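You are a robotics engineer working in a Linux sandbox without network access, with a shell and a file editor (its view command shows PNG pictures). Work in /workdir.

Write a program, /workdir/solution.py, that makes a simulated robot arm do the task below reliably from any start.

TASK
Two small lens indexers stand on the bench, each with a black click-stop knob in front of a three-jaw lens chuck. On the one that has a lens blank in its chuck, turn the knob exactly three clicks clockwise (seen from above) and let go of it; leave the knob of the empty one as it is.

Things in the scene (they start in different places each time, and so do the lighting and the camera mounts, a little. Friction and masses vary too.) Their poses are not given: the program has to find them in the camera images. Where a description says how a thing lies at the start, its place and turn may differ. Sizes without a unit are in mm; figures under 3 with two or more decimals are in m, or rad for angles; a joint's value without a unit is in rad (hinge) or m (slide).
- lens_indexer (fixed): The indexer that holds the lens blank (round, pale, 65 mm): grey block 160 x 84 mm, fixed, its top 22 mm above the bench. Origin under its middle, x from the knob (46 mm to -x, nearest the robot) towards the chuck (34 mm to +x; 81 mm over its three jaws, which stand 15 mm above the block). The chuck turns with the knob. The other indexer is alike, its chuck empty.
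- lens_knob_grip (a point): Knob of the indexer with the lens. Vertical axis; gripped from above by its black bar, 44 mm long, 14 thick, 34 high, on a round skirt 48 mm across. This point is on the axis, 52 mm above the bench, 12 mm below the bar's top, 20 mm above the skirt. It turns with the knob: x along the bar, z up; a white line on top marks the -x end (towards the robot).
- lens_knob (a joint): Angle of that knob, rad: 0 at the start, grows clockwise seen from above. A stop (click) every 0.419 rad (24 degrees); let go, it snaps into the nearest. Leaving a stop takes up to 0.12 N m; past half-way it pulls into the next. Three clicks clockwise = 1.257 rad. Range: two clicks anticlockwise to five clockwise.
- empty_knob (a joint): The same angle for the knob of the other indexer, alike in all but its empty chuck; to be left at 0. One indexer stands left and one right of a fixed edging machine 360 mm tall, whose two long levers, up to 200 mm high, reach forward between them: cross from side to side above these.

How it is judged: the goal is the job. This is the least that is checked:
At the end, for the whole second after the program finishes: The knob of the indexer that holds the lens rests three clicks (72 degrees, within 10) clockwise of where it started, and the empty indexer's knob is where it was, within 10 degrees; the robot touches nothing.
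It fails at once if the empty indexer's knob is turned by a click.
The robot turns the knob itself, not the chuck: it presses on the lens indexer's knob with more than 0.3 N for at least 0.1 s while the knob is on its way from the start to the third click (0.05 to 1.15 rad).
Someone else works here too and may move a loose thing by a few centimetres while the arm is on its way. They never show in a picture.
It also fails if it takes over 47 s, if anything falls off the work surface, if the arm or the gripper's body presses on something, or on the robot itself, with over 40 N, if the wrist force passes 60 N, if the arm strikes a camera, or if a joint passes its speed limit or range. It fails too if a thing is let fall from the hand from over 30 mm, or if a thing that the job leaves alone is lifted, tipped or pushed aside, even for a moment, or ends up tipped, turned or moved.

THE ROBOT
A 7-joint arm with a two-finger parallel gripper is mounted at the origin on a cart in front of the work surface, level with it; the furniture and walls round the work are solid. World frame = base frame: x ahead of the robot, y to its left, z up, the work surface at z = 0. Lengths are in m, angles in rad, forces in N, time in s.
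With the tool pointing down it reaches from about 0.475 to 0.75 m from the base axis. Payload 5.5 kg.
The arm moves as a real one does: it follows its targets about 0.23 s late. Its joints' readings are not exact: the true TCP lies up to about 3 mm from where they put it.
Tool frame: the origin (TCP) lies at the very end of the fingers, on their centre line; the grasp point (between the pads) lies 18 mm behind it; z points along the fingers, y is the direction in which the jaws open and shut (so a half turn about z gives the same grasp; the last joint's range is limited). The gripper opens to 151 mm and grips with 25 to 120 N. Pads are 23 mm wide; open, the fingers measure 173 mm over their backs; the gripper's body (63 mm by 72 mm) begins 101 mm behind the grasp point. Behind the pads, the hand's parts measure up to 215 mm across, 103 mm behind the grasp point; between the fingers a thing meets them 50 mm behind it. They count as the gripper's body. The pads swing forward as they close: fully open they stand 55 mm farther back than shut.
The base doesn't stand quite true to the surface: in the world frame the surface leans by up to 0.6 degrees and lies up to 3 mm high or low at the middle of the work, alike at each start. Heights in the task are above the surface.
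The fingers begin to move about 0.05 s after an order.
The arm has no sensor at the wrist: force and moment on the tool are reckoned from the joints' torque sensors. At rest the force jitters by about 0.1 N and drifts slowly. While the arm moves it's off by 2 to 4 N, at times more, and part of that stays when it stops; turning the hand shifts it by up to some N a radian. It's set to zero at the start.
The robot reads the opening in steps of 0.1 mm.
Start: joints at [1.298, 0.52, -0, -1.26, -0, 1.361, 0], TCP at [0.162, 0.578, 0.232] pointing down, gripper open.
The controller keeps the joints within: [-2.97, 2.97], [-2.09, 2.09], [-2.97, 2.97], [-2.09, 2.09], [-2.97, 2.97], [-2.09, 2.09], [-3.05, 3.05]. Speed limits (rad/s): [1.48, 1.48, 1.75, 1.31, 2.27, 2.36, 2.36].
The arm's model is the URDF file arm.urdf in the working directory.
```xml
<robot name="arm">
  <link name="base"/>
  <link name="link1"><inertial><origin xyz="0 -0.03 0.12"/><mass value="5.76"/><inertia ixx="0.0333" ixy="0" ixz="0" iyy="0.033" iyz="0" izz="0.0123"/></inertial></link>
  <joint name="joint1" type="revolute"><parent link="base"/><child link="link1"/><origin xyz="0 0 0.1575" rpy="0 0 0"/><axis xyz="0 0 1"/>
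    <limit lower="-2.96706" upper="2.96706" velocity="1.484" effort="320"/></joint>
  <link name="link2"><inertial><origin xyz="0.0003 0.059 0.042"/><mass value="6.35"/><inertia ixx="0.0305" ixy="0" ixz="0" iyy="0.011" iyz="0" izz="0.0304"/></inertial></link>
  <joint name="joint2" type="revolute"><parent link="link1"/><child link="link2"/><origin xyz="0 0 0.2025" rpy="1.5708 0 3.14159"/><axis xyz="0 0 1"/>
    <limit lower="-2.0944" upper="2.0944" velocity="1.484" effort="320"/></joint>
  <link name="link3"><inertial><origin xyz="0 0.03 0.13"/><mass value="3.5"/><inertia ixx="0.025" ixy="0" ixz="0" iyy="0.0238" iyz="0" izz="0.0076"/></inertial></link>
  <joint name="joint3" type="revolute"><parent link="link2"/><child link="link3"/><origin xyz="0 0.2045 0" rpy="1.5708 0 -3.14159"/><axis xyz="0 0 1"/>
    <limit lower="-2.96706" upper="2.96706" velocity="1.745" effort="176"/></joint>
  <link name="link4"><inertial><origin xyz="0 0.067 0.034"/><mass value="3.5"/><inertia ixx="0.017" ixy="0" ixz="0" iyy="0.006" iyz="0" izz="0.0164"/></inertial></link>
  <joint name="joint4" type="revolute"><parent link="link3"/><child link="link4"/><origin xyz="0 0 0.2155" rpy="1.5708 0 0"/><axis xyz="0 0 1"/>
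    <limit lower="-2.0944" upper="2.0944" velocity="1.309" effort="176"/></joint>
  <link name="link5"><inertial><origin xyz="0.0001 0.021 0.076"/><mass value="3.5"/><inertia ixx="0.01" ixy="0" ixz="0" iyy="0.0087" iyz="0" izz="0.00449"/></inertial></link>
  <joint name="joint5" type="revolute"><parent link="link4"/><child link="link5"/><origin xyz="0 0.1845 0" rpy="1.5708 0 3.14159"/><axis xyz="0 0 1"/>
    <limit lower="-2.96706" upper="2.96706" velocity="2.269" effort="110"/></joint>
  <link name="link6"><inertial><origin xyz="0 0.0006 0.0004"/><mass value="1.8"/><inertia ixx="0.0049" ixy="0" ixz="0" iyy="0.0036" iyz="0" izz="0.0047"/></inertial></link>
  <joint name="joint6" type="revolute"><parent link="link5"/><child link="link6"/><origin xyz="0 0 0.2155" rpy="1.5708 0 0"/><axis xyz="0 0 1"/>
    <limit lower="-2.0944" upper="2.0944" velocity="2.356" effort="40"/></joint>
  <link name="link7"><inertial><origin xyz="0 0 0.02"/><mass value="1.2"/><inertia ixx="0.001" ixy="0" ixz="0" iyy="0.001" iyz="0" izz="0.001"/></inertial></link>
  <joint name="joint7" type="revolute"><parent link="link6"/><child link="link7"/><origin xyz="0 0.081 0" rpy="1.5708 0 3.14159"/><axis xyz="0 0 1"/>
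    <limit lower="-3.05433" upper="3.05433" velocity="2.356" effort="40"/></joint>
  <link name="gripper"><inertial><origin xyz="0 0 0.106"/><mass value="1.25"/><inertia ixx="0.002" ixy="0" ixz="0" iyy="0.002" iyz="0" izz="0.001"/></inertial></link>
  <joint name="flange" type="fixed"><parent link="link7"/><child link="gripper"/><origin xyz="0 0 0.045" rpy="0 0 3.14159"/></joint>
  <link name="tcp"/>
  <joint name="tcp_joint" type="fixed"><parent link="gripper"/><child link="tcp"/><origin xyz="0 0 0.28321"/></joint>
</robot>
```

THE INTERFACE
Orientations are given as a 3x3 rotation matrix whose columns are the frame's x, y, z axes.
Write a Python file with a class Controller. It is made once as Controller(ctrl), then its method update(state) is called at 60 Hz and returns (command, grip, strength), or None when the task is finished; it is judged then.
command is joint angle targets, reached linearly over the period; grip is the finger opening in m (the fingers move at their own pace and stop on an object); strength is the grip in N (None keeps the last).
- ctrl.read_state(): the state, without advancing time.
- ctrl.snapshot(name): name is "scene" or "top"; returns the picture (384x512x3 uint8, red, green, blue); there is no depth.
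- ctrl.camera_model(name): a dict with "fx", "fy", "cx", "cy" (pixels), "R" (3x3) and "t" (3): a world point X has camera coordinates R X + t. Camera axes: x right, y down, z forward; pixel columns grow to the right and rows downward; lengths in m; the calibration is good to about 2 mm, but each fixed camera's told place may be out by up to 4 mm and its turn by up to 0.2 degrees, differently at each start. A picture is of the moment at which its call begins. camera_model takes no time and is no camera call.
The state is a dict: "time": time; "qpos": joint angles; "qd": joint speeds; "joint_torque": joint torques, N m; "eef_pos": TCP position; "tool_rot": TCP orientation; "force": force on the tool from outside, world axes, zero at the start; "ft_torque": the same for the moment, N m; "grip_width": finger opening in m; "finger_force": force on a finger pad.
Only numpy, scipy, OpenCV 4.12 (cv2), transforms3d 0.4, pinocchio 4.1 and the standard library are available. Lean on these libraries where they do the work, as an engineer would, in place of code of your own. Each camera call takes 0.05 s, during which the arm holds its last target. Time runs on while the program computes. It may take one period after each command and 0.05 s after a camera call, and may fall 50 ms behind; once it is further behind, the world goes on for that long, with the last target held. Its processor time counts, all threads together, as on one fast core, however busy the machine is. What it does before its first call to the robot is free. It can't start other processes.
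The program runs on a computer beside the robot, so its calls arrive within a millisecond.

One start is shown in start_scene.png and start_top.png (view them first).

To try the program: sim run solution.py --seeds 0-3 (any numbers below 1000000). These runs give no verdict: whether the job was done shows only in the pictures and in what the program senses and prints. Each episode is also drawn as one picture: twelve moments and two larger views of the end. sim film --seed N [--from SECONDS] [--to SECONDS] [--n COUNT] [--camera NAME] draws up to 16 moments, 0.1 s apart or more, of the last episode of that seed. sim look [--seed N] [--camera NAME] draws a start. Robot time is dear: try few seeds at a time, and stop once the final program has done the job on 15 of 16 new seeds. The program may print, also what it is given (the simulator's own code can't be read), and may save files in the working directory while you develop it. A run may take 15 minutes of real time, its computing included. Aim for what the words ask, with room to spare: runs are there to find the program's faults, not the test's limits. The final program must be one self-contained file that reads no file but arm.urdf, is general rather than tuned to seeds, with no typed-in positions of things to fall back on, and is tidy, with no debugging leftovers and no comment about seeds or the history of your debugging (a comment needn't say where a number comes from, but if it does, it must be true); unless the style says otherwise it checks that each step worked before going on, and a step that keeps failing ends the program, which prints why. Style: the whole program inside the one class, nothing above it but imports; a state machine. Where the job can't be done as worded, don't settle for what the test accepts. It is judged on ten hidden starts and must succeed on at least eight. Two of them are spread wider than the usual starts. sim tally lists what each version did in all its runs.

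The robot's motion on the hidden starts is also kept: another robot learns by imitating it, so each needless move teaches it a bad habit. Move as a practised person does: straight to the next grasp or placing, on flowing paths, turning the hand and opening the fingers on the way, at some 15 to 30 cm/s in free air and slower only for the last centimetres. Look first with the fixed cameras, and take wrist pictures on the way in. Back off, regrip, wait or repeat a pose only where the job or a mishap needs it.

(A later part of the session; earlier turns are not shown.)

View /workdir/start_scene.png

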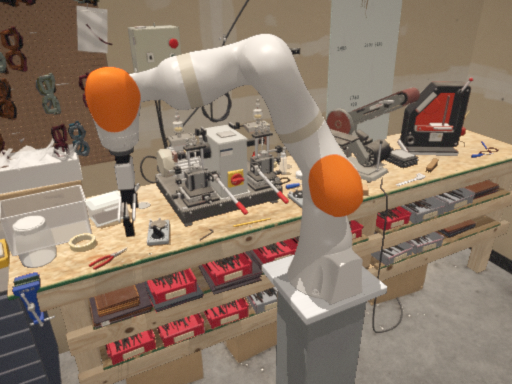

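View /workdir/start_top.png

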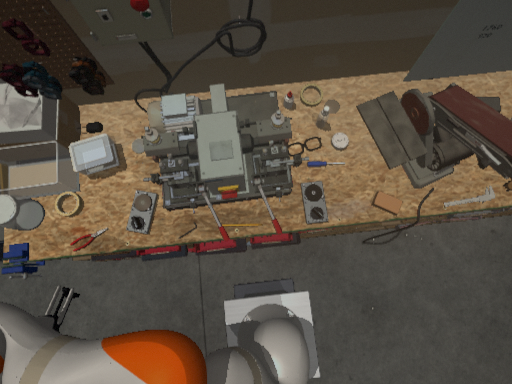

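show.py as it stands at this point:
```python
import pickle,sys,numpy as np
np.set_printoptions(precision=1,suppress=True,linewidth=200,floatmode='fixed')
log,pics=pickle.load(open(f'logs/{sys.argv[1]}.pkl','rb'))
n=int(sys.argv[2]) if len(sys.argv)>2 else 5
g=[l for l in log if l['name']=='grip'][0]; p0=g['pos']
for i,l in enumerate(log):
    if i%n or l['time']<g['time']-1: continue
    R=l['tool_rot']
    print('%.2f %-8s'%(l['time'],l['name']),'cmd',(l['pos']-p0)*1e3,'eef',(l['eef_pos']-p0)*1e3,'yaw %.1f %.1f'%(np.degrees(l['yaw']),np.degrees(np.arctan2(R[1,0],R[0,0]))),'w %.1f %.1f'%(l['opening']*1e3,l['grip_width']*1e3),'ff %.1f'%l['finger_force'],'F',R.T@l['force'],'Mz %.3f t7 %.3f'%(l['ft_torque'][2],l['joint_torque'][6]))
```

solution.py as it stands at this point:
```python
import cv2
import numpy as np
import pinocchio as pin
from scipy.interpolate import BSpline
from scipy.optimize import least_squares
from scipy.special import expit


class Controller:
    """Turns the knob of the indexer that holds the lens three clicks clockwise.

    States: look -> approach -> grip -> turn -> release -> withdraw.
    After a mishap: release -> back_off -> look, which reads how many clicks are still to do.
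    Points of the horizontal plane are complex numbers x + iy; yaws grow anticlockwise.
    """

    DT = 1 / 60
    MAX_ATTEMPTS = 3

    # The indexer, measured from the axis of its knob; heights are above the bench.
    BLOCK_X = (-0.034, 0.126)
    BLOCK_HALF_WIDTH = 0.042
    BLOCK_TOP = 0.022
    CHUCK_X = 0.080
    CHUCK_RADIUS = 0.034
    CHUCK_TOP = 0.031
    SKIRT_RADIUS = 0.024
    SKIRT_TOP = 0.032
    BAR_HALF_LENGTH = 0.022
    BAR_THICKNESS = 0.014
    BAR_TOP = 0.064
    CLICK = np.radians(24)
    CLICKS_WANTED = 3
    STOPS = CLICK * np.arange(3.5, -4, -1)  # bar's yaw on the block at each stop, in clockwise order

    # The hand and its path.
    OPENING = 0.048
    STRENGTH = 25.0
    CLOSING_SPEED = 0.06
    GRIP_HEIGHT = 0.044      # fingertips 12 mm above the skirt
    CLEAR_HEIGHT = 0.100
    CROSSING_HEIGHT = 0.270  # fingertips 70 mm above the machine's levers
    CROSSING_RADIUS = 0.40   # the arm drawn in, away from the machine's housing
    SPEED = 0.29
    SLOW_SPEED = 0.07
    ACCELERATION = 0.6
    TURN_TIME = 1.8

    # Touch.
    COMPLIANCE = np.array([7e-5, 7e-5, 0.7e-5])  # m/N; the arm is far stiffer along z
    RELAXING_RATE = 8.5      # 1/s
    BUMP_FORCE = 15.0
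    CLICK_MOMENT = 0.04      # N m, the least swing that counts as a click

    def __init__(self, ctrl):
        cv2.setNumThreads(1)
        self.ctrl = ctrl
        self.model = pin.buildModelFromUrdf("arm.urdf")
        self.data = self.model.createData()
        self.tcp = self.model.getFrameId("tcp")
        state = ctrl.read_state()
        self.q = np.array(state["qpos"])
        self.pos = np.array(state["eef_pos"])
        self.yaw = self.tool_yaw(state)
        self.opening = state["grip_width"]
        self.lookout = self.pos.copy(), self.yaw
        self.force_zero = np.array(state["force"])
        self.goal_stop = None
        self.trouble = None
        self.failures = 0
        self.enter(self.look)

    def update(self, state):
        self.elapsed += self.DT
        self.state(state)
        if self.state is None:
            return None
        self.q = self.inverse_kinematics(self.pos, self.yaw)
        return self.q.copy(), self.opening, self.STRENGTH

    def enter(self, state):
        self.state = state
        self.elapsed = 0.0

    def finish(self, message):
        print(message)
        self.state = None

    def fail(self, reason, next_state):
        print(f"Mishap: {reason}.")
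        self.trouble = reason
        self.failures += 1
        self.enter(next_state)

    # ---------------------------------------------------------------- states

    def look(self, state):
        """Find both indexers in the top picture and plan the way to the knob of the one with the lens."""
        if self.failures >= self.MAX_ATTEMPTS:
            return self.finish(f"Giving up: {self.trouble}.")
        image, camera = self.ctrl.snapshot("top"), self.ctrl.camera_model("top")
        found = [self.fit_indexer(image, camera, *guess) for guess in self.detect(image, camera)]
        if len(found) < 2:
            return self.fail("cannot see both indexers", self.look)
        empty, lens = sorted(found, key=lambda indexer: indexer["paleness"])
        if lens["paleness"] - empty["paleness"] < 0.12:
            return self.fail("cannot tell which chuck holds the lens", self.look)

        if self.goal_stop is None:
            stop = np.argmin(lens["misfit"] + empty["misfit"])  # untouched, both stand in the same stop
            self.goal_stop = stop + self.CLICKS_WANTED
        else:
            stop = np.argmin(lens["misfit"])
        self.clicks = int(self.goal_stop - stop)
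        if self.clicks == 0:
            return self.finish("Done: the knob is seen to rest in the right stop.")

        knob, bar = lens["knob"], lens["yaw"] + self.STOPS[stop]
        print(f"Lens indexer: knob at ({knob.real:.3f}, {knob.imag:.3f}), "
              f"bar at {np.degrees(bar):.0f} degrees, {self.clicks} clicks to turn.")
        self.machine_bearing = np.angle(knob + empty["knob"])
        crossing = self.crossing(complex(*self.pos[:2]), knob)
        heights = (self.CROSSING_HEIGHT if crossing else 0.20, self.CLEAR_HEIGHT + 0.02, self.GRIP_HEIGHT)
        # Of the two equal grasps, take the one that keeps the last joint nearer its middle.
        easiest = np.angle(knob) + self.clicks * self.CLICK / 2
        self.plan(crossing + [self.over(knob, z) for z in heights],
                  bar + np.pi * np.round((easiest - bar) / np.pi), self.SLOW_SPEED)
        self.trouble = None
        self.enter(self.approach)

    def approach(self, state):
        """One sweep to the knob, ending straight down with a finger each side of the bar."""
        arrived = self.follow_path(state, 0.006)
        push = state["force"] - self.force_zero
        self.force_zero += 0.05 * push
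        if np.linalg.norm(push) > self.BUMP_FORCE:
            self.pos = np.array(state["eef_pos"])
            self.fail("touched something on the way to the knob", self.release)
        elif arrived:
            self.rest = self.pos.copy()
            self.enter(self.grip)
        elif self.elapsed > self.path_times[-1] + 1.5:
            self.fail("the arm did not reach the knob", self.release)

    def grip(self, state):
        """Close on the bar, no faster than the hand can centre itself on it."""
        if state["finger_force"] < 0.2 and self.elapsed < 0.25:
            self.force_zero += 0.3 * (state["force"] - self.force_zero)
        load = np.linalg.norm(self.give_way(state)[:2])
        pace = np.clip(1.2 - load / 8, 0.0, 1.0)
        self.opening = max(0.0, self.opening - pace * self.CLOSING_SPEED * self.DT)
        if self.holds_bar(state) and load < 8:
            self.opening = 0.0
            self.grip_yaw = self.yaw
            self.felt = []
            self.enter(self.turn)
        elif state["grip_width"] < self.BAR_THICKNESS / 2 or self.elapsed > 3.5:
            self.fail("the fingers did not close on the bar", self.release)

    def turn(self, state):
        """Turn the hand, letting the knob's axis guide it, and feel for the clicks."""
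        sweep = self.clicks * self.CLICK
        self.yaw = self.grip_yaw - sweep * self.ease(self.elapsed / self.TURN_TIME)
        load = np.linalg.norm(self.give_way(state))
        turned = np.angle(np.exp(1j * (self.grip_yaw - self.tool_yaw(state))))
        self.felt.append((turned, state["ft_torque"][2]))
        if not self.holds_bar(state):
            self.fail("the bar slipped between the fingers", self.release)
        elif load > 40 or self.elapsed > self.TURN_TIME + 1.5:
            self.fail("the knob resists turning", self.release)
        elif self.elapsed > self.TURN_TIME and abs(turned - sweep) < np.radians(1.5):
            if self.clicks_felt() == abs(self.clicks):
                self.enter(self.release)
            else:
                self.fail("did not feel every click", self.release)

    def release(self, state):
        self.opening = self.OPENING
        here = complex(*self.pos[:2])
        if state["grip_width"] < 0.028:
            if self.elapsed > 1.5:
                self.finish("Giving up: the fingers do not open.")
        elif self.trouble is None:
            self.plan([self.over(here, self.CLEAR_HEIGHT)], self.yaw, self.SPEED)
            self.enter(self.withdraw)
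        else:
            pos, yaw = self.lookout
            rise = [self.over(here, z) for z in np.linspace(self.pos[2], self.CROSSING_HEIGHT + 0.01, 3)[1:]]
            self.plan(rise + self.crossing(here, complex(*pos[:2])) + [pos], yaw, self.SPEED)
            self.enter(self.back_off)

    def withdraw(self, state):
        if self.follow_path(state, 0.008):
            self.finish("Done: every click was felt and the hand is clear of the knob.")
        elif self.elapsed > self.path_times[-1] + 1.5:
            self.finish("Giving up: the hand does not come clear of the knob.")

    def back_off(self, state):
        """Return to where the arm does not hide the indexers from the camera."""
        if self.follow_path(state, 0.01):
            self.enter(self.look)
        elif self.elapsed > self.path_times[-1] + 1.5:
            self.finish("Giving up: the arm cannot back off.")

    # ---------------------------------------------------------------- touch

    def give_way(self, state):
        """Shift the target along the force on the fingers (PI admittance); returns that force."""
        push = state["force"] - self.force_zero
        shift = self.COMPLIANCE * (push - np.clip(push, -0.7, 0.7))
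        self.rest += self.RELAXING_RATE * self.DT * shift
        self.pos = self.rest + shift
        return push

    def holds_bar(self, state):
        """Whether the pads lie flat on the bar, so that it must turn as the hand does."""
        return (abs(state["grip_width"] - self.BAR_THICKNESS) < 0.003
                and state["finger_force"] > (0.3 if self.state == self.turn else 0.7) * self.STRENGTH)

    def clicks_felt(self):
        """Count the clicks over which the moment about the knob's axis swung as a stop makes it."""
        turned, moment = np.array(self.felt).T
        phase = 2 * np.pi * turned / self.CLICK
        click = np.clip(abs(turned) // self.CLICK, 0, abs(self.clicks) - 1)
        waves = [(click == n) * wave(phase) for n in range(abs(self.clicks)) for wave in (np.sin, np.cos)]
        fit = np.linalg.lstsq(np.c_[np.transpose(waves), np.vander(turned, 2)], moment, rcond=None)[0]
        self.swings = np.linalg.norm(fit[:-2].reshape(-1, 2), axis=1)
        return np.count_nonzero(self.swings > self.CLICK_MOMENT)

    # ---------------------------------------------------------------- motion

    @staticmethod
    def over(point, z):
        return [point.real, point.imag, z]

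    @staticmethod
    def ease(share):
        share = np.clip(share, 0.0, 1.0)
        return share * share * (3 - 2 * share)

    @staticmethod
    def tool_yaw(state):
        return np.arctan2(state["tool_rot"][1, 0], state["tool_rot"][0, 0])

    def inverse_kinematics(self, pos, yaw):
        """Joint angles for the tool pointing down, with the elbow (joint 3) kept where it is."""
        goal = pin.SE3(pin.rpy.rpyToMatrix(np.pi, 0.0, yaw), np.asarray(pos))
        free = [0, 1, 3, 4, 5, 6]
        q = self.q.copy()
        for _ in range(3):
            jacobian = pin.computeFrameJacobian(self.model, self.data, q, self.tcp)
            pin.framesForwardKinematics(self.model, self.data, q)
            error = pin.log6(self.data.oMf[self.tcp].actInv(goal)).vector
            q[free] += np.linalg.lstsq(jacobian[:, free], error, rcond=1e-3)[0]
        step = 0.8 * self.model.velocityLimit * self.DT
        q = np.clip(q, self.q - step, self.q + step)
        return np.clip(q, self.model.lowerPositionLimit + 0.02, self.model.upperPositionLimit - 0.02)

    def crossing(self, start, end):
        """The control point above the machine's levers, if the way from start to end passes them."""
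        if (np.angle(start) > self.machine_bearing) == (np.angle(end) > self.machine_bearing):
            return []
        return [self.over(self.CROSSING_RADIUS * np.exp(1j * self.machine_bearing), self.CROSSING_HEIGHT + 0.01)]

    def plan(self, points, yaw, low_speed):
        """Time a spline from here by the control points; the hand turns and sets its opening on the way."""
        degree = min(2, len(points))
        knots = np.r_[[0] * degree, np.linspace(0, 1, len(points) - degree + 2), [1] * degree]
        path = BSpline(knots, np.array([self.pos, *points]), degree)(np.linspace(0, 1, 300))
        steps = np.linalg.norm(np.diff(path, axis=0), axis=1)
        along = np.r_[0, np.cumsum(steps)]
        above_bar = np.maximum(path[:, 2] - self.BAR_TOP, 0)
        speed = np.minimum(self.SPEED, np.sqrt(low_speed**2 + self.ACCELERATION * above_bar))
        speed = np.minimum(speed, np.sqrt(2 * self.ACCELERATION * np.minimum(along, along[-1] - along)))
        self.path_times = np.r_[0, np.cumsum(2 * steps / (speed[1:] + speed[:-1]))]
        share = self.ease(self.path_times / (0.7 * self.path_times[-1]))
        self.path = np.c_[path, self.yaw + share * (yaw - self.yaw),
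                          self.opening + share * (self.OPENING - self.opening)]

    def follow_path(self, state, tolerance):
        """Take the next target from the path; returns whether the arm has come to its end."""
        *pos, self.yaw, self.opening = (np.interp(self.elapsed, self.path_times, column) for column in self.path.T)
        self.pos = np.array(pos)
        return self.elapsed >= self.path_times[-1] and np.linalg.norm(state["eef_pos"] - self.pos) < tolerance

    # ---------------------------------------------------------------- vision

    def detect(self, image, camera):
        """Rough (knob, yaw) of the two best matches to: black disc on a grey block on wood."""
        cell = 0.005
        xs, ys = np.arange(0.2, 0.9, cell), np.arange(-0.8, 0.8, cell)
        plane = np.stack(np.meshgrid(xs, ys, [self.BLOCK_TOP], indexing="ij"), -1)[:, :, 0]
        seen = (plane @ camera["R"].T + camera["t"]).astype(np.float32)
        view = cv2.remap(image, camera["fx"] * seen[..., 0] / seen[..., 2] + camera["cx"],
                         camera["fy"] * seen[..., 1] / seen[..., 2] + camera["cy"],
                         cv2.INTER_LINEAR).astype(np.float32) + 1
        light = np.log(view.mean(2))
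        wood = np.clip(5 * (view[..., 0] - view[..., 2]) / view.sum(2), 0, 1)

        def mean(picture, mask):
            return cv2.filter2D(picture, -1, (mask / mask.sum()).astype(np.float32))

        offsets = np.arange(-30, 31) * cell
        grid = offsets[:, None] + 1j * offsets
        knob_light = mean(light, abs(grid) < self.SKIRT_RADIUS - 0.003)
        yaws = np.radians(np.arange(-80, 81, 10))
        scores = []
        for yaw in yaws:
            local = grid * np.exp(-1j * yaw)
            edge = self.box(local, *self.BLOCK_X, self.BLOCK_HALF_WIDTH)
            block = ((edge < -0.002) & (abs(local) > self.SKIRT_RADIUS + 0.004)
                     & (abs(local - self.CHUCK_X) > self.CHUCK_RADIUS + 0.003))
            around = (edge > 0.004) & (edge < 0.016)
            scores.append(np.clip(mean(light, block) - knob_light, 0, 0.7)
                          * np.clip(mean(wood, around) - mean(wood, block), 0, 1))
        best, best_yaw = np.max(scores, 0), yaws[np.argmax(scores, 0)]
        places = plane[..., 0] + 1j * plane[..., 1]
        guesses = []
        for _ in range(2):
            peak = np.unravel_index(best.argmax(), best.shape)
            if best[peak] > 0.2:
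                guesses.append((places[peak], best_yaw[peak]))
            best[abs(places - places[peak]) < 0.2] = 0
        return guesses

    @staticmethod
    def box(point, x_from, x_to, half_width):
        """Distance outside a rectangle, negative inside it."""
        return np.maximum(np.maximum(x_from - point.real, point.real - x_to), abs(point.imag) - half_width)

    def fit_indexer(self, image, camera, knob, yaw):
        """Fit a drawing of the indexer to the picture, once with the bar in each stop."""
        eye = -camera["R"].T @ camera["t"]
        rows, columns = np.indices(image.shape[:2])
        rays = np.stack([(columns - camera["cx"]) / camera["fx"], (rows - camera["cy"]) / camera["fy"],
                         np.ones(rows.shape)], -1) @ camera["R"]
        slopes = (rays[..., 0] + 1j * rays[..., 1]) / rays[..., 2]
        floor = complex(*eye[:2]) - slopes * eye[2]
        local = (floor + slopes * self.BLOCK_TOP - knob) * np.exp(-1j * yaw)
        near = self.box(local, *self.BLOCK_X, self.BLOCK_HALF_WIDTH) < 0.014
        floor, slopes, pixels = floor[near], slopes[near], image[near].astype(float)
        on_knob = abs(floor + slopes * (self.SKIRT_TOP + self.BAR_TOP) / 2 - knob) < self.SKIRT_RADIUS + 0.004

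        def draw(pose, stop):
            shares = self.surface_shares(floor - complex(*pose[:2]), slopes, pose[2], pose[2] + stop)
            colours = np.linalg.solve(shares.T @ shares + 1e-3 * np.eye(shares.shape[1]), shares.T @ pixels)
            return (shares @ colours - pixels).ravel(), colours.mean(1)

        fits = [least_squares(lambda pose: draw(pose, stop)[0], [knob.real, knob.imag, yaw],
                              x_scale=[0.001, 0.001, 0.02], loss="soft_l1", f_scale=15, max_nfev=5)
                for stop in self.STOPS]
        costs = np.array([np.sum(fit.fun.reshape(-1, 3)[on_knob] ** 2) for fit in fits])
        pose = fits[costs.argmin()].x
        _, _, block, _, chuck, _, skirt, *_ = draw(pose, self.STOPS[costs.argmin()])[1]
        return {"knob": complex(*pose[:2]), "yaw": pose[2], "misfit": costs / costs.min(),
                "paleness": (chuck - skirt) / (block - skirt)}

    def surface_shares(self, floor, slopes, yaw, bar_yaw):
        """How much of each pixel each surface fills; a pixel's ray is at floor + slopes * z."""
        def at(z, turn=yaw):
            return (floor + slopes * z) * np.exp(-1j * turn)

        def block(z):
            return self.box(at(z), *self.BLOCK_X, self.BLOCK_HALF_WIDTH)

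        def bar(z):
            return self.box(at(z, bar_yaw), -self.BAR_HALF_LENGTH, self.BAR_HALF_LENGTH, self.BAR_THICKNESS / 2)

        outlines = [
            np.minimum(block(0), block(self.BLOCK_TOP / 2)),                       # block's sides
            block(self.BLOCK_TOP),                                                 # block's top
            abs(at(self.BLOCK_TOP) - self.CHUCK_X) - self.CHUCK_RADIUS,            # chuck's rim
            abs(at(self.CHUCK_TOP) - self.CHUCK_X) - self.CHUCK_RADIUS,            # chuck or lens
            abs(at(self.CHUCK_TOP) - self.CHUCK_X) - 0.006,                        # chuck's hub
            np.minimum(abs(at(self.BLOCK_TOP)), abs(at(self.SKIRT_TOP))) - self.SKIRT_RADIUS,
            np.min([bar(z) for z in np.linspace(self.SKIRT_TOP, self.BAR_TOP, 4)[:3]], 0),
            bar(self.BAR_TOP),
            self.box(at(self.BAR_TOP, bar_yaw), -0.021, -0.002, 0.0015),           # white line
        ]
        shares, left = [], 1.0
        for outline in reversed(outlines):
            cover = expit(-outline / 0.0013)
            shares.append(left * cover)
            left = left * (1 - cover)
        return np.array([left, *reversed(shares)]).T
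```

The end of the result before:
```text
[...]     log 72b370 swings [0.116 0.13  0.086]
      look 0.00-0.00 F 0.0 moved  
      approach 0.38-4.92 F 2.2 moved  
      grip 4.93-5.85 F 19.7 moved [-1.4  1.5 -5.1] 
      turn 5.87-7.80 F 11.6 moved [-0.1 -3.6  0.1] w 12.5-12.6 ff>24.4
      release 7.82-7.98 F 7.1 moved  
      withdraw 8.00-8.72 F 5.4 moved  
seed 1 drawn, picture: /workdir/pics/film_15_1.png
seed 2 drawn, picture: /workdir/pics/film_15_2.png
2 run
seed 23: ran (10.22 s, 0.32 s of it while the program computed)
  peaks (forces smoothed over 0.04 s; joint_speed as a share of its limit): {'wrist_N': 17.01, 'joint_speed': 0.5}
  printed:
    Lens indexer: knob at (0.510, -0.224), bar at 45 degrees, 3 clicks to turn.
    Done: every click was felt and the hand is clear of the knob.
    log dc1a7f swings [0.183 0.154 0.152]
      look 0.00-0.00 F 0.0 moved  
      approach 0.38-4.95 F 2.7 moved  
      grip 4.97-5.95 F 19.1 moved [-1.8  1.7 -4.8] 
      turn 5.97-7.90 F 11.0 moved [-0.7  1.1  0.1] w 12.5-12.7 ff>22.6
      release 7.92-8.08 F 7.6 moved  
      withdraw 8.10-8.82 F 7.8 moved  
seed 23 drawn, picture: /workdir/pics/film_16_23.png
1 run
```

```bash
cd /workdir; python show.py dc1a7f 4 | sed -n '12,66p'
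cat > fault.txt <<'E'

Logged = Controller
class Controller(Logged):
    n=0
    def fit_indexer(s,*a):
        f=Logged.fit_indexer(s,*a); print('  seen stop',f['misfit'].argmin(),'pale %.2f'%f['paleness'])
        if s.failures==0: f['knob']+=0.010*np.exp(1j*(f['yaw']+0.63+1.2))
        return f
    def grip(s,st):
        if s.failures==0: s.clicks=2
        Logged.grip(s,st)
    def clicks_felt(s):
        print('  felt',Logged.clicks_felt(s),s.swings); return -1
E
cat solution.py wrap.txt fault.txt > fault.py; sim run fault.py --seeds 3-4
```

```text
4.77 approach cmd [0.0 0.0 1.3] eef [ 0.1 -0.0 18.0] yaw 45.5 45.5 w 48.0 48.0 ff 0.0 F [-2.2  1.2 -0.8] Mz 0.350 t7 0.339
4.83 approach cmd [0.0 0.0 0.0] eef [ 0.1 -0.0 12.9] yaw 45.5 45.5 w 48.0 48.0 ff 0.0 F [-2.2  1.0 -0.7] Mz 0.356 t7 0.356
4.90 approach cmd [0.0 0.0 0.0] eef [ 0.0 -0.0  8.4] yaw 45.5 45.5 w 48.0 48.0 ff 0.0 F [-2.3  1.2 -0.7] Mz 0.403 t7 0.336
4.97 grip     cmd [0.0 0.0 0.0] eef [-0.0  0.0  5.0] yaw 45.5 45.5 w 47.0 48.0 ff 0.0 F [-2.0  1.0 -0.7] Mz 0.327 t7 0.315
5.03 grip     cmd [0.0 0.0 0.0] eef [-0.1  0.0  2.8] yaw 45.5 45.5 w 43.0 47.3 ff 0.0 F [-1.9  0.8 -0.6] Mz 0.327 t7 0.302
5.10 grip     cmd [0.0 0.0 0.0] eef [-0.0  0.0  1.6] yaw 45.5 45.5 w 39.0 43.4 ff 0.0 F [-1.9  0.9 -0.9] Mz 0.328 t7 0.333
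5.17 grip     cmd [0.0 0.0 0.0] eef [-0.0  0.0  0.8] yaw 45.5 45.5 w 35.0 39.4 ff 0.0 F [-2.0  1.0 -1.2] Mz 0.338 t7 0.347
5.23 grip     cmd [0.0 0.0 0.0] eef [-0.0  0.0  0.5] yaw 45.5 45.5 w 31.0 35.4 ff 0.0 F [-2.0  1.1 -1.3] Mz 0.328 t7 0.346
5.30 grip     cmd [0.0 0.0 0.0] eef [-0.0  0.0  0.2] yaw 45.5 45.5 w 27.0 31.5 ff 0.0 F [-2.0  1.0 -1.3] Mz 0.340 t7 0.354
5.37 grip     cmd [0.0 0.0 0.0] eef [-0.0 -0.0  0.1] yaw 45.5 45.5 w 23.0 27.5 ff 0.0 F [-1.9  1.0 -1.2] Mz 0.324 t7 0.265
5.43 grip     cmd [0.0 0.0 0.0] eef [-0.0 -0.0  0.1] yaw 45.5 45.5 w 19.0 23.5 ff 0.0 F [-2.0  1.0 -1.2] Mz 0.325 t7 0.321
5.50 grip     cmd [-0.1  0.1  0.0] eef [-0.0  0.0  0.0] yaw 45.5 45.5 w 15.1 19.5 ff 1.5 F [-2.1 -1.8 -4.3] Mz 0.281 t7 0.284
5.57 grip     cmd [-0.9  0.9  0.1] eef [-0.9  0.6 -0.0] yaw 45.5 45.5 w 14.7 15.7 ff 6.7 F [ -1.3 -13.1 -13.7] Mz 0.250 t7 0.308
5.63 grip     cmd [-1.1  1.2  0.2] eef [-1.2  1.1 -0.0] yaw 45.5 45.5 w 14.7 14.9 ff 6.1 F [ -1.5 -11.2 -12.8] Mz 0.240 t7 0.225
5.70 grip     cmd [-1.3  1.4  0.2] eef [-1.3  1.2 -0.0] yaw 45.5 45.5 w 14.7 14.9 ff 4.9 F [-1.4 -8.8 -9.1] Mz 0.266 t7 0.275
5.77 grip     cmd [-1.4  1.5  0.2] eef [-1.4  1.3  0.0] yaw 45.5 45.5 w 14.0 14.8 ff 3.6 F [-1.4 -6.4 -5.8] Mz 0.228 t7 0.245
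5.83 grip     cmd [-1.5  1.7  0.2] eef [-1.6  1.5  0.0] yaw 45.5 45.5 w 12.9 14.2 ff 3.8 F [-1.4 -7.1 -6.6] Mz 0.203 t7 0.195
5.90 grip     cmd [-1.7  1.8  0.2] eef [-1.8  1.7  0.1] yaw 45.5 45.5 w 12.0 13.3 ff 12.5 F [-1.8 -6.1 -8.9] Mz 0.185 t7 0.174
5.97 turn     cmd [-1.8  1.9  0.3] eef [-1.8  1.7  0.2] yaw 45.5 45.5 w 0.0 12.7 ff 22.6 F [ -2.3  -4.9 -10.4] Mz 0.191 t7 0.197
6.03 turn     cmd [-1.9  1.9  0.3] eef [-1.8  1.8  0.3] yaw 45.0 45.5 w 0.0 12.6 ff 24.4 F [-2.5 -3.3 -7.3] Mz 0.190 t7 0.170
6.10 turn     cmd [-1.9  1.9  0.3] eef [-1.9  1.8  0.3] yaw 44.1 45.5 w 0.0 12.6 ff 24.5 F [-2.5 -2.1 -5.7] Mz 0.230 t7 0.357
6.17 turn     cmd [-1.9  1.9  0.3] eef [-1.9  1.8  0.3] yaw 42.6 45.3 w 0.0 12.6 ff 24.5 F [-2.5 -1.1 -4.3] Mz 0.231 t7 0.645
6.23 turn     cmd [-1.9  1.9  0.3] eef [-1.9  1.9  0.3] yaw 40.7 44.9 w 0.0 12.5 ff 24.6 F [-2.1 -0.5 -3.6] Mz 0.231 t7 0.729
6.30 turn     cmd [-1.9  1.9  0.3] eef [-2.0  1.9  0.3] yaw 38.4 44.0 w 0.0 12.5 ff 24.6 F [-2.0 -0.3 -3.3] Mz 0.239 t7 0.798
6.37 turn     cmd [-1.9  1.9  0.3] eef [-2.0  1.9  0.3] yaw 35.7 42.8 w 0.0 12.5 ff 24.6 F [-2.2  0.3 -3.5] Mz 0.309 t7 0.936
6.43 turn     cmd [-1.9  1.9  0.3] eef [-2.0  1.9  0.3] yaw 32.7 41.2 w 0.0 12.5 ff 24.6 F [-2.6  0.8 -3.6] Mz 0.419 t7 0.991
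6.50 turn     cmd [-1.9  1.9  0.3] eef [-2.0  1.9  0.3] yaw 29.4 39.1 w 0.0 12.5 ff 24.6 F [-2.6  1.4 -3.5] Mz 0.394 t7 0.934
6.57 turn     cmd [-1.9  1.8  0.3] eef [-2.1  1.9  0.3] yaw 25.9 36.7 w 0.0 12.5 ff 24.7 F [-3.3  1.4 -3.7] Mz 0.507 t7 0.992
6.63 turn     cmd [-1.9  1.8  0.3] eef [-2.1  2.0  0.3] yaw 22.2 34.0 w 0.0 12.5 ff 24.7 F [-3.5  1.9 -3.6] Mz 0.479 t7 0.924
6.70 turn     cmd [-2.0  1.8  0.3] eef [-2.1  2.0  0.3] yaw 18.4 30.9 w 0.0 12.5 ff 24.7 F [-3.8  1.5 -3.6] Mz 0.490 t7 0.786
6.77 turn     cmd [-2.1  1.8  0.3] eef [-2.2  2.0  0.3] yaw 14.5 27.6 w 0.0 12.5 ff 24.7 F [-4.2  1.4 -3.2] Mz 0.476 t7 0.680
6.83 turn     cmd [-2.2  1.7  0.3] eef [-2.2  2.0  0.3] yaw 10.5 24.1 w 0.0 12.5 ff 24.7 F [-4.5  1.6 -2.8] Mz 0.551 t7 0.751
6.90 turn     cmd [-2.3  1.7  0.3] eef [-2.3  2.1  0.3] yaw 6.5 20.4 w 0.0 12.5 ff 24.7 F [-4.3  2.1 -2.5] Mz 0.609 t7 0.749
6.97 turn     cmd [-2.3  1.7  0.3] eef [-2.3  2.1  0.3] yaw 2.5 16.7 w 0.0 12.5 ff 24.7 F [-3.7  2.1 -2.5] Mz 0.619 t7 0.721
7.03 turn     cmd [-2.4  1.7  0.3] eef [-2.4  2.1  0.3] yaw -1.4 12.8 w 0.0 12.5 ff 24.7 F [-3.3  2.0 -1.7] Mz 0.617 t7 0.681
7.10 turn     cmd [-2.4  1.7  0.3] eef [-2.4  2.2  0.3] yaw -5.1 8.9 w 0.0 12.5 ff 24.7 F [-3.1  1.9 -2.5] Mz 0.542 t7 0.473
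7.17 turn     cmd [-2.5  1.7  0.3] eef [-2.4  2.3  0.3] yaw -8.7 4.9 w 0.0 12.5 ff 24.7 F [-2.5  1.0 -2.8] Mz 0.340 t7 0.246
7.23 turn     cmd [-2.5  1.8  0.3] eef [-2.5  2.3  0.3] yaw -12.1 1.1 w 0.0 12.5 ff 24.7 F [-2.5  1.0 -2.3] Mz 0.294 t7 0.114
7.30 turn     cmd [-2.5  1.8  0.4] eef [-2.5  2.4  0.3] yaw -15.3 -2.7 w 0.0 12.5 ff 24.7 F [-1.8  1.3 -2.4] Mz 0.193 t7 -0.031
7.37 turn     cmd [-2.5  1.8  0.4] eef [-2.5  2.4  0.3] yaw -18.1 -6.3 w 0.0 12.5 ff 24.7 F [-2.1  0.8 -2.7] Mz 0.297 t7 0.029
7.43 turn     cmd [-2.6  1.9  0.4] eef [-2.5  2.5  0.3] yaw -20.6 -9.8 w 0.0 12.5 ff 24.7 F [-2.7  1.3 -1.9] Mz 0.409 t7 0.091
7.50 turn     cmd [-2.7  1.9  0.4] eef [-2.5  2.6  0.3] yaw -22.7 -13.0 w 0.0 12.5 ff 24.7 F [-2.6  1.2 -2.2] Mz 0.322 t7 -0.058
7.57 turn     cmd [-2.7  2.0  0.4] eef [-2.5  2.6  0.3] yaw -24.4 -15.9 w 0.0 12.5 ff 24.6 F [-2.7  1.0 -1.9] Mz 0.249 t7 -0.229
7.63 turn     cmd [-2.8  2.1  0.4] eef [-2.5  2.7  0.3] yaw -25.6 -18.6 w 0.0 12.5 ff 24.6 F [-2.5  0.5 -1.5] Mz 0.150 t7 -0.389
7.70 turn     cmd [-2.8  2.2  0.4] eef [-2.5  2.7  0.3] yaw -26.4 -20.9 w 0.0 12.5 ff 24.7 F [-2.1  0.0 -2.1] Mz 0.051 t7 -0.561
7.77 turn     cmd [-2.8  2.3  0.4] eef [-2.5  2.8  0.3] yaw -26.5 -22.7 w 0.0 12.5 ff 24.7 F [-2.3  0.2 -1.7] Mz 0.098 t7 -0.575
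7.83 turn     cmd [-2.8  2.3  0.4] eef [-2.5  2.8  0.3] yaw -26.5 -24.2 w 0.0 12.5 ff 24.7 F [-1.9  0.8 -1.2] Mz 0.048 t7 -0.680
7.90 turn     cmd [-2.9  2.3  0.4] eef [-2.5  2.9  0.3] yaw -26.5 -25.1 w 0.0 12.5 ff 24.7 F [-1.8  1.0 -1.2] Mz 0.092 t7 -0.494
7.97 release  cmd [-2.9  2.3  0.4] eef [-2.5  2.9  0.3] yaw -26.5 -25.7 w 48.0 12.5 ff 24.7 F [-1.8  1.3 -0.7] Mz 0.133 t7 -0.250
8.03 release  cmd [-2.9  2.3  0.4] eef [-2.7  2.5  0.3] yaw -26.5 -26.1 w 48.0 21.5 ff 0.0 F [-1.3  9.6 -1.3] Mz 0.129 t7 -0.111
8.10 withdraw cmd [-2.9  2.3  0.5] eef [-2.8  2.3  0.3] yaw -26.5 -26.3 w 48.0 32.2 ff 0.0 F [-1.5  9.1 -1.0] Mz 0.139 t7 -0.014
8.17 withdraw cmd [-2.9  2.3  2.4] eef [-2.8  2.3  0.4] yaw -26.5 -26.4 w 48.0 42.8 ff 0.0 F [-1.6  9.1 -1.2] Mz 0.146 t7 0.084
8.23 withdraw cmd [-2.9  2.3  7.1] eef [-2.9  2.3  0.4] yaw -26.5 -26.4 w 48.0 47.9 ff 0.0 F [-1.5  9.1 -0.7] Mz 0.143 t7 0.100
8.30 withdraw cmd [-2.9  2.3 14.4] eef [-2.9  2.4  1.1] yaw -26.5 -26.5 w 48.0 48.0 ff 0.0 F [-1.5  9.2  0.1] Mz 0.114 t7 0.126
8.37 withdraw cmd [-2.9  2.3 24.4] eef [-3.0  2.4  3.2] yaw -26.5 -26.5 w 48.0 48.0 ff 0.0 F [-1.7  9.1  0.7] Mz 0.158 t7 0.210
seed 3: ran (19.54 s, 0.96 s of it while the program computed)
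  peaks (forces smoothed over 0.04 s; joint_speed as a share of its limit): {'wrist_N': 17.99, 'joint_speed': 0.64}
  printed:
      seen stop 2 pale 0.53
      seen stop 2 pale -0.24
    Lens indexer: knob at (0.471, 0.432), bar at 48 degrees, 3 clicks to turn.
      felt 2 [0.08036417 0.1075504 ]
    Mishap: did not feel every click.
      seen stop 4 pale 0.52
      seen stop 2 pale -0.24
    Lens indexer: knob at (0.475, 0.423), bar at -0 degrees, 1 clicks to turn.
      felt 1 [0.1141097]
    Mishap: did not feel every click.
      seen stop 5 pale 0.49
      seen stop 2 pale -0.24
    Done: the knob is seen to rest in the right stop.
    log b2979b swings [0.114]
      look 0.00-17.77 F 2.4 moved  
      approach 0.39-12.62 F 3.7 moved  
      grip 2.94-13.29 F 21.4 moved [ 4.5 -8.5 -4.9] 
      turn 5.12-15.11 F 14.8 moved [-2.3 -2.3 -1.3] w 12.6-12.9 ff>24.1
      release 7.03-15.29 F 4.6 moved  
      back_off 7.21-17.76 F 4.3 moved  
seed 4: ran (28.68 s, 0.97 s of it while the program computed)
  peaks (forces smoothed over 0.04 s; joint_speed as a share of its limit): {'wrist_N': 17.12, 'joint_speed': 0.51}
  printed:
      seen stop 2 pale -0.03
      seen stop 2 pale 0.47
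    Lens indexer: knob at (0.491, -0.271), bar at 20 degrees, 3 clicks to turn.
      felt 2 [0.09504809 0.07973947]
    Mishap: did not feel every click.
      seen stop 2 pale -0.02
      seen stop 4 pale 0.49
    Lens indexer: knob at (0.491, -0.281), bar at -28 degrees, 1 clicks to turn.
      felt 1 [0.11455062]
    Mishap: did not feel every click.
      seen stop 2 pale -0.02
      seen stop 5 pale 0.50
    Done: the knob is seen to rest in the right stop.
    log a7772d swings [0.115]
      look 0.00-26.92 F 5.9 moved  
      approach 0.41-19.75 F 4.9 moved  
      grip 5.12-20.42 F 17.8 moved [-0.  -9.9 -4.7] 
      turn 8.06-22.23 F 18.0 moved [-3.4  3.9 -1.8] w 12.5-12.6 ff>24.0
      release 9.96-22.42 F 7.3 moved  
      back_off 10.14-26.90 F 9.2 moved  
seed 3 drawn, picture: /workdir/pics/film_18_3.png
seed 4 drawn, picture: /workdir/pics/film_18_4.png
2 run
```

```bash
cd /workdir; sed -i 's/np.array(\[7e-5, 7e-5, 0.7e-5\])/np.array([9e-5, 9e-5, 0.7e-5])/; s/RELAXING_RATE = 8.5 /RELAXING_RATE = 9.5 /; s|1.2 - load / 8|1.3 - load / 10|; s/self.elapsed > 3.5/self.elapsed > 4.0/' solution.py
cat > fault.txt <<'E'

Logged = Controller
class Controller(Logged):
    def fit_indexer(s,*a):
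        f=Logged.fit_indexer(s,*a); print('  seen stop',f['misfit'].argmin(),'pale %.2f'%f['paleness'])
        if s.failures==0: f['knob']+=0.029*1j*np.exp(1j*(f['yaw']+0.63))
        if s.failures==2: f['knob']+=0.010*1j*np.exp(1j*(f['yaw']+0.63))
        s.GRIP_HEIGHT=0.09 if s.failures==1 else 0.044
        return f
    def holds_bar(s,st):
        if s.failures==1: return True
        return Logged.holds_bar(s,st)
    def clicks_felt(s):
        print('  felt',Logged.clicks_felt(s),s.swings); return -1 if s.failures==1 else Logged.clicks_felt(s)
E
cat solution.py wrap.txt fault.txt > fault.py; sim run fault.py --seeds 5-6
```

```text
seed 5: stopped at 2.57 s: the force at the wrist passed 60 N (2.57 s, 0.33 s of it while the program computed)
  peaks (forces smoothed over 0.04 s; joint_speed as a share of its limit): {'wrist_N': 65.56, 'joint_speed': 0.29}
  printed:
      seen stop 2 pale -0.17
      seen stop 2 pale 0.62
    Lens indexer: knob at (0.439, 0.527), bar at 21 degrees, 3 clicks to turn.
    Mishap: touched something on the way to the knob.
seed 6: stopped at 4.86 s: the force at the wrist passed 60 N (4.86 s, 0.33 s of it while the program computed)
  peaks (forces smoothed over 0.04 s; joint_speed as a share of its limit): {'wrist_N': 69.52, 'joint_speed': 0.51}
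  printed:
      seen stop 2 pale 0.50
      seen stop 2 pale 0.04
    Lens indexer: knob at (0.449, -0.243), bar at 16 degrees, 3 clicks to turn.
    Mishap: touched something on the way to the knob.
seed 5 drawn, picture: /workdir/pics/film_20_5.png
seed 6 drawn, picture: /workdir/pics/film_20_6.png
2 run
```

```bash
cd /workdir; python - <<'E'
s=open('solution.py').read()
s=s.replace('''            self.pos = np.array(state["eef_pos"])
            self.fail("touched''','''            self.pos = state["eef_pos"] + 0.02 * push / np.linalg.norm(push)  # brakes the lagging arm
            self.fail("touched''').replace("BUMP_FORCE = 15.0","BUMP_FORCE = 12.0").replace("SLOW_SPEED = 0.07","SLOW_SPEED = 0.06").replace("path[:, 2] - self.BAR_TOP, 0","path[:, 2] - self.BAR_TOP - 0.005, 0")
open('solution.py','w').write(s)
E
cat solution.py wrap.txt fault.txt > fault.py; sim run fault.py --seeds 5-6
```

```text
seed 5: stopped at 2.67 s: the force at the wrist passed 60 N (2.67 s, 0.33 s of it while the program computed)
  peaks (forces smoothed over 0.04 s; joint_speed as a share of its limit): {'wrist_N': 64.15, 'joint_speed': 0.29}
  printed:
      seen stop 2 pale -0.17
      seen stop 2 pale 0.62
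    Lens indexer: knob at (0.439, 0.527), bar at 21 degrees, 3 clicks to turn.
    Mishap: touched something on the way to the knob.
seed 6: stopped at 4.96 s: the force at the wrist passed 60 N (4.96 s, 0.33 s of it while the program computed)
  peaks (forces smoothed over 0.04 s; joint_speed as a share of its limit): {'wrist_N': 61.58, 'joint_speed': 0.51}
  printed:
      seen stop 2 pale 0.50
      seen stop 2 pale 0.04
    Lens indexer: knob at (0.449, -0.243), bar at 16 degrees, 3 clicks to turn.
    Mishap: touched something on the way to the knob.
seed 5 drawn, picture: /workdir/pics/film_22_5.png
seed 6 drawn, picture: /workdir/pics/film_22_6.png
2 run
```

```bash
cd /workdir; sed -i 's/SLOW_SPEED = 0.06/SLOW_SPEED = 0.07/; s/OPENING = 0.048/OPENING = 0.052          # 19 mm to spare on each side of the bar/' solution.py
cat > fault.txt <<'E'

Logged = Controller
class Controller(Logged):
    def fit_indexer(s,*a):
        f=Logged.fit_indexer(s,*a); print('  seen stop',f['misfit'].argmin(),'pale %.2f'%f['paleness'])
        if s.failures==1: f['knob']+=0.010*1j*np.exp(1j*(f['yaw']+0.63))
        s.GRIP_HEIGHT=0.09 if s.failures==0 else 0.044
        return f
    def holds_bar(s,st):
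        if s.failures==0: return True
        return Logged.holds_bar(s,st)
    def clicks_felt(s):
        print('  felt',Logged.clicks_felt(s),s.swings); return -1 if s.failures==0 else Logged.clicks_felt(s)
E
cat solution.py wrap.txt fault.txt > fault.py; sim run fault.py --seeds 5-6
```

```text
seed 5: ran (15.64 s, 0.64 s of it while the program computed)
  peaks (forces smoothed over 0.04 s; joint_speed as a share of its limit): {'wrist_N': 23.31, 'joint_speed': 0.79}
  printed:
      seen stop 2 pale -0.17
      seen stop 2 pale 0.62
    Lens indexer: knob at (0.450, 0.500), bar at 21 degrees, 3 clicks to turn.
      felt 2 [0.05167806 0.03762982 0.06170506]
    Mishap: did not feel every click.
      seen stop 2 pale -0.16
      seen stop 2 pale 0.62
    Lens indexer: knob at (0.446, 0.509), bar at 21 degrees, 3 clicks to turn.
      felt 3 [0.13611873 0.04723787 0.22166476]
    Done: every click was felt and the hand is clear of the knob.
    log a4285b swings [0.136 0.047 0.222]
      look 0.00-6.79 F 2.0 moved  
      approach 0.39-9.61 F 3.5 moved  
      grip 2.41-11.39 F 26.4 moved [  0.9  -1.9 -49.1] 
      turn 2.42-13.34 F 14.8 moved [  0.7  -3.3 -48.2] w 0.0-52.0 ff>0.0
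      release 4.38-13.53 F 6.3 moved  
      back_off 4.64-6.78 F 5.8 moved  
      withdraw 13.54-14.24 F 6.4 moved  
seed 6: ran (21.89 s, 0.66 s of it while the program computed)
  peaks (forces smoothed over 0.04 s; joint_speed as a share of its limit): {'wrist_N': 21.15, 'joint_speed': 0.52}
  printed:
      seen stop 2 pale 0.50
      seen stop 2 pale 0.04
    Lens indexer: knob at (0.457, -0.271), bar at 16 degrees, 3 clicks to turn.
      felt 3 [0.04263092 0.04746799 0.04341099]
    Mishap: did not feel every click.
      seen stop 2 pale 0.50
      seen stop 2 pale 0.03
    Lens indexer: knob at (0.454, -0.261), bar at 16 degrees, 3 clicks to turn.
      felt 3 [0.05818092 0.073232   0.15800795]
    Done: every click was felt and the hand is clear of the knob.
    log eb869e swings [0.058 0.073 0.158]
      look 0.00-11.20 F 5.1 moved  
      approach 0.40-16.27 F 3.9 moved  
      grip 4.68-17.64 F 19.1 moved [ -0.6   1.8 -49.6] 
      turn 4.70-19.59 F 21.6 moved [ -1.3  -1.  -48.6] w 0.0-52.0 ff>0.0
      release 6.65-19.77 F 7.5 moved  
      back_off 6.92-11.18 F 7.0 moved  
      withdraw 19.79-20.49 F 5.8 moved  
seed 5 drawn, picture: /workdir/pics/film_24_5.png
seed 6 drawn, picture: /workdir/pics/film_24_6.png
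2 run
```

```bash
cd /workdir; python - <<'E'
import pickle,glob,numpy as np,itertools
for f in sorted(glob.glob('logs/*')):
    log,_=pickle.load(open(f,'rb'))
    for n,g in itertools.groupby(log,lambda l:l['name']):
        L=list(g)
        if n!='turn':continue
        y=np.unwrap([np.arctan2(l['tool_rot'][1,0],l['tool_rot'][0,0]) for l in L]);th=y[0]-y;M=np.array([l['ft_torque'][2] for l in L])
        c=np.linalg.lstsq(np.c_[np.sin(15*th),np.cos(15*th),np.vander(th,2)],M,rcond=None)[0]
        ks=np.arange(4,50);amp=[np.hypot(*np.linalg.lstsq(np.c_[np.sin(k*th),np.cos(k*th),np.vander(th,2)],M,rcond=None)[0][:2]) for k in ks]
        print(f,'AIR' if L[-1]['finger_force']<5 or L[-1]['eef_pos'][2]>.07 else '   ',round(np.degrees(th[-1])),c[:2].round(3),'amp %.3f phase %.0f'%(np.hypot(*c[:2]),np.degrees(np.arctan2(c[1],c[0]))),'peak k',ks[np.argmax(amp)],round(max(amp),3))
E
```

```text
logs/3518a2.pkl     71 [ 0.112 -0.063] amp 0.129 phase -30 peak k 4 0.141
logs/72b370.pkl     71 [ 0.107 -0.018] amp 0.108 phase -9 peak k 15 0.108
logs/a4285b.pkl AIR 71 [0.016 0.014] amp 0.021 phase 41 peak k 11 0.056
logs/a4285b.pkl     71 [ 0.141 -0.02 ] amp 0.142 phase -8 peak k 4 0.174
logs/a7772d.pkl     47 [ 0.086 -0.017] amp 0.088 phase -11 peak k 15 0.088
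logs/a7772d.pkl     23 [ 0.113 -0.016] amp 0.115 phase -8 peak k 4 3.168
logs/b2979b.pkl     47 [ 0.091 -0.01 ] amp 0.092 phase -6 peak k 4 0.196
logs/b2979b.pkl     23 [ 0.113 -0.017] amp 0.114 phase -8 peak k 4 3.18
logs/dc1a7f.pkl     71 [ 0.061 -0.114] amp 0.129 phase -62 peak k 4 0.268
logs/eb869e.pkl AIR 71 [0.005 0.033] amp 0.033 phase 81 peak k 7 0.123
logs/eb869e.pkl     71 [ 0.083 -0.006] amp 0.083 phase -4 peak k 4 0.144
```

```bash
cd /workdir; python - <<'E'
s=open('solution.py').read()
a=s.index('    def holds_bar');b=s.index('    # ---------------------------------------------------------------- motion')
s=s[:a]+'''    def holds_bar(self, state, least_force):
        """Whether the pads lie flat on the bar, so that it must turn as the hand does."""
        return abs(state["grip_width"] - self.BAR_THICKNESS) < 0.003 and state["finger_force"] > least_force

    def click_moment(self):
        """Amplitude of the part of the moment felt in the turn that repeats with every click."""
        turned, moment = np.array(self.felt).T
        phase = 2 * np.pi * turned / self.CLICK
        terms = np.c_[np.sin(phase), np.cos(phase), np.vander(turned, 2)]
        return np.hypot(*np.linalg.lstsq(terms, moment, rcond=None)[0][:2])

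'''+s[b:]
s=s.replace("if self.holds_bar(state) and","if self.holds_bar(state, 0.7 * self.STRENGTH) and").replace("if not self.holds_bar(state):","if not self.holds_bar(state, 0.3 * self.STRENGTH):")
s=s.replace("self.clicks_felt() == abs(self.clicks)","self.click_moment() > self.CLICK_MOMENT").replace("did not feel every click","did not feel the clicks").replace("Done: every click was felt and the hand is clear of the knob.","Done: the knob clicked round with the hand, which is now clear of it.")
s=s.replace("CLICK_MOMENT = 0.04      # N m, the least swing that counts as a click","CLICK_MOMENT = 0.05      # N m; between the wrist's own ripple and the swing of the stops")
s=s.replace("OPENING = 0.052          # 19","OPENING = 0.052          # 19")
open('solution.py','w').write(s)
E
cat > audit.txt <<'E'


Base = Controller
class Controller(Base):
    audit=None; peak=0; bump=0
    def update(s, st):
        if s.audit is None:
            n=s.state.__name__; p=np.linalg.norm(st['force']-s.force_zero)
            if n=='approach': s.bump=max(s.bump,p); s.p0=st['eef_pos'].copy(); s.t0=st['time']
            if n=='grip': s.p1=st['eef_pos'].copy(); s.t1=st['time']
            if n=='turn': s.p2=st['eef_pos'].copy()
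            r=Base.update(s, st)
            if r is not None: return r
            print('AUDIT end %.1f s, click %.3f, approach force %.1f, grip %.1f s, centring %.1f mm, orbit %.1f mm'%(st['time'],s.click_moment(),s.bump,s.t1-s.t0,1e3*np.linalg.norm((s.p1-s.p0)[:2]),1e3*np.linalg.norm((s.p2-s.p1)[:2])))
            s.audit=1; s.trouble='audit'; s.enter(s.release)
        if s.state==s.look:
            im,m=s.ctrl.snapshot('top'),s.ctrl.camera_model('top')
            f=sorted([s.fit_indexer(im,m,*g) for g in s.detect(im,m)],key=lambda f:f['paleness'])
            print('AUDIT empty stop',f[0]['misfit'].argmin(),'lens stop',f[1]['misfit'].argmin(),'goal',s.goal_stop)
            import pickle; pickle.dump((im,m,f),open('audit/%.3f_%.3f.pkl'%(f[1]['knob'].real,f[1]['knob'].imag),'wb'))
            return None
        return Base.update(s, st)
E
mkdir -p audit; cat solution.py audit.txt > audit.py; sim run audit.py --seeds 1000-1007 | grep -v -e drawn -e printed
```

```text
seed 1000: ran (10.89 s, 0.62 s of it while the program computed)
  peaks (forces smoothed over 0.04 s; joint_speed as a share of its limit): {'wrist_N': 19.64, 'joint_speed': 0.8}
    Lens indexer: knob at (0.498, 0.507), bar at 8 degrees, 3 clicks to turn.
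    Done: the knob clicked round with the hand, which is now clear of it.
    AUDIT end 6.9 s, click 0.088, approach force 3.3, grip 1.1 s, centring 4.3 mm, orbit 5.2 mm
    AUDIT empty stop 2 lens stop 5 goal 5
seed 1001: ran (15.4 s, 0.6 s of it while the program computed)
  peaks (forces smoothed over 0.04 s; joint_speed as a share of its limit): {'wrist_N': 18.49, 'joint_speed': 0.52}
    Lens indexer: knob at (0.448, -0.381), bar at 62 degrees, 3 clicks to turn.
    Done: the knob clicked round with the hand, which is now clear of it.
    AUDIT end 9.1 s, click 0.101, approach force 2.3, grip 0.9 s, centring 1.6 mm, orbit 5.0 mm
    AUDIT empty stop 2 lens stop 5 goal 5
seed 1002: ran (10.42 s, 0.61 s of it while the program computed)
  peaks (forces smoothed over 0.04 s; joint_speed as a share of its limit): {'wrist_N': 8.3, 'joint_speed': 0.79}
    Lens indexer: knob at (0.469, 0.461), bar at 18 degrees, 3 clicks to turn.
    Done: the knob clicked round with the hand, which is now clear of it.
    AUDIT end 6.5 s, click 0.113, approach force 3.2, grip 0.7 s, centring 0.3 mm, orbit 1.2 mm
    AUDIT empty stop 2 lens stop 5 goal 5
seed 1003: ran (14.32 s, 0.6 s of it while the program computed)
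  peaks (forces smoothed over 0.04 s; joint_speed as a share of its limit): {'wrist_N': 11.59, 'joint_speed': 0.5}
    Lens indexer: knob at (0.463, -0.220), bar at 36 degrees, 3 clicks to turn.
    Done: the knob clicked round with the hand, which is now clear of it.
    AUDIT end 8.5 s, click 0.138, approach force 2.8, grip 0.8 s, centring 1.4 mm, orbit 4.6 mm
    AUDIT empty stop 2 lens stop 5 goal 5
seed 1004: ran (15.31 s, 0.66 s of it while the program computed)
  peaks (forces smoothed over 0.04 s; joint_speed as a share of its limit): {'wrist_N': 13.19, 'joint_speed': 0.53}
    Lens indexer: knob at (0.445, -0.375), bar at 44 degrees, 3 clicks to turn.
    Done: the knob clicked round with the hand, which is now clear of it.
    AUDIT end 9.1 s, click 0.125, approach force 3.0, grip 0.7 s, centring 0.5 mm, orbit 3.4 mm
    AUDIT empty stop 2 lens stop 5 goal 5
seed 1005: ran (14.76 s, 0.64 s of it while the program computed)
  peaks (forces smoothed over 0.04 s; joint_speed as a share of its limit): {'wrist_N': 19.49, 'joint_speed': 0.52}
    Lens indexer: knob at (0.453, -0.276), bar at 40 degrees, 3 clicks to turn.
    Done: the knob clicked round with the hand, which is now clear of it.
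    AUDIT end 8.8 s, click 0.118, approach force 3.1, grip 0.8 s, centring 1.3 mm, orbit 4.3 mm
    AUDIT empty stop 2 lens stop 5 goal 5
seed 1006: ran (11.01 s, 0.62 s of it while the program computed)
  peaks (forces smoothed over 0.04 s; joint_speed as a share of its limit): {'wrist_N': 20.01, 'joint_speed': 0.79}
    Lens indexer: knob at (0.495, 0.455), bar at 13 degrees, 3 clicks to turn.
    Done: the knob clicked round with the hand, which is now clear of it.
    AUDIT end 7.0 s, click 0.129, approach force 3.2, grip 1.1 s, centring 4.9 mm, orbit 0.1 mm
    AUDIT empty stop 2 lens stop 5 goal 5
seed 1007: ran (11.49 s, 0.97 s of it while the program computed)
  peaks (forces smoothed over 0.04 s; joint_speed as a share of its limit): {'wrist_N': 9.82, 'joint_speed': 0.68}
    Lens indexer: knob at (0.517, 0.413), bar at 33 degrees, 3 clicks to turn.
    Mishap: did not feel the clicks.
    Done: the knob is seen to rest in the right stop.
    AUDIT end 8.7 s, click 0.048, approach force 2.6, grip 0.7 s, centring 0.6 mm, orbit 0.9 mm
    AUDIT empty stop 2 lens stop 5 goal 5
8 run
```

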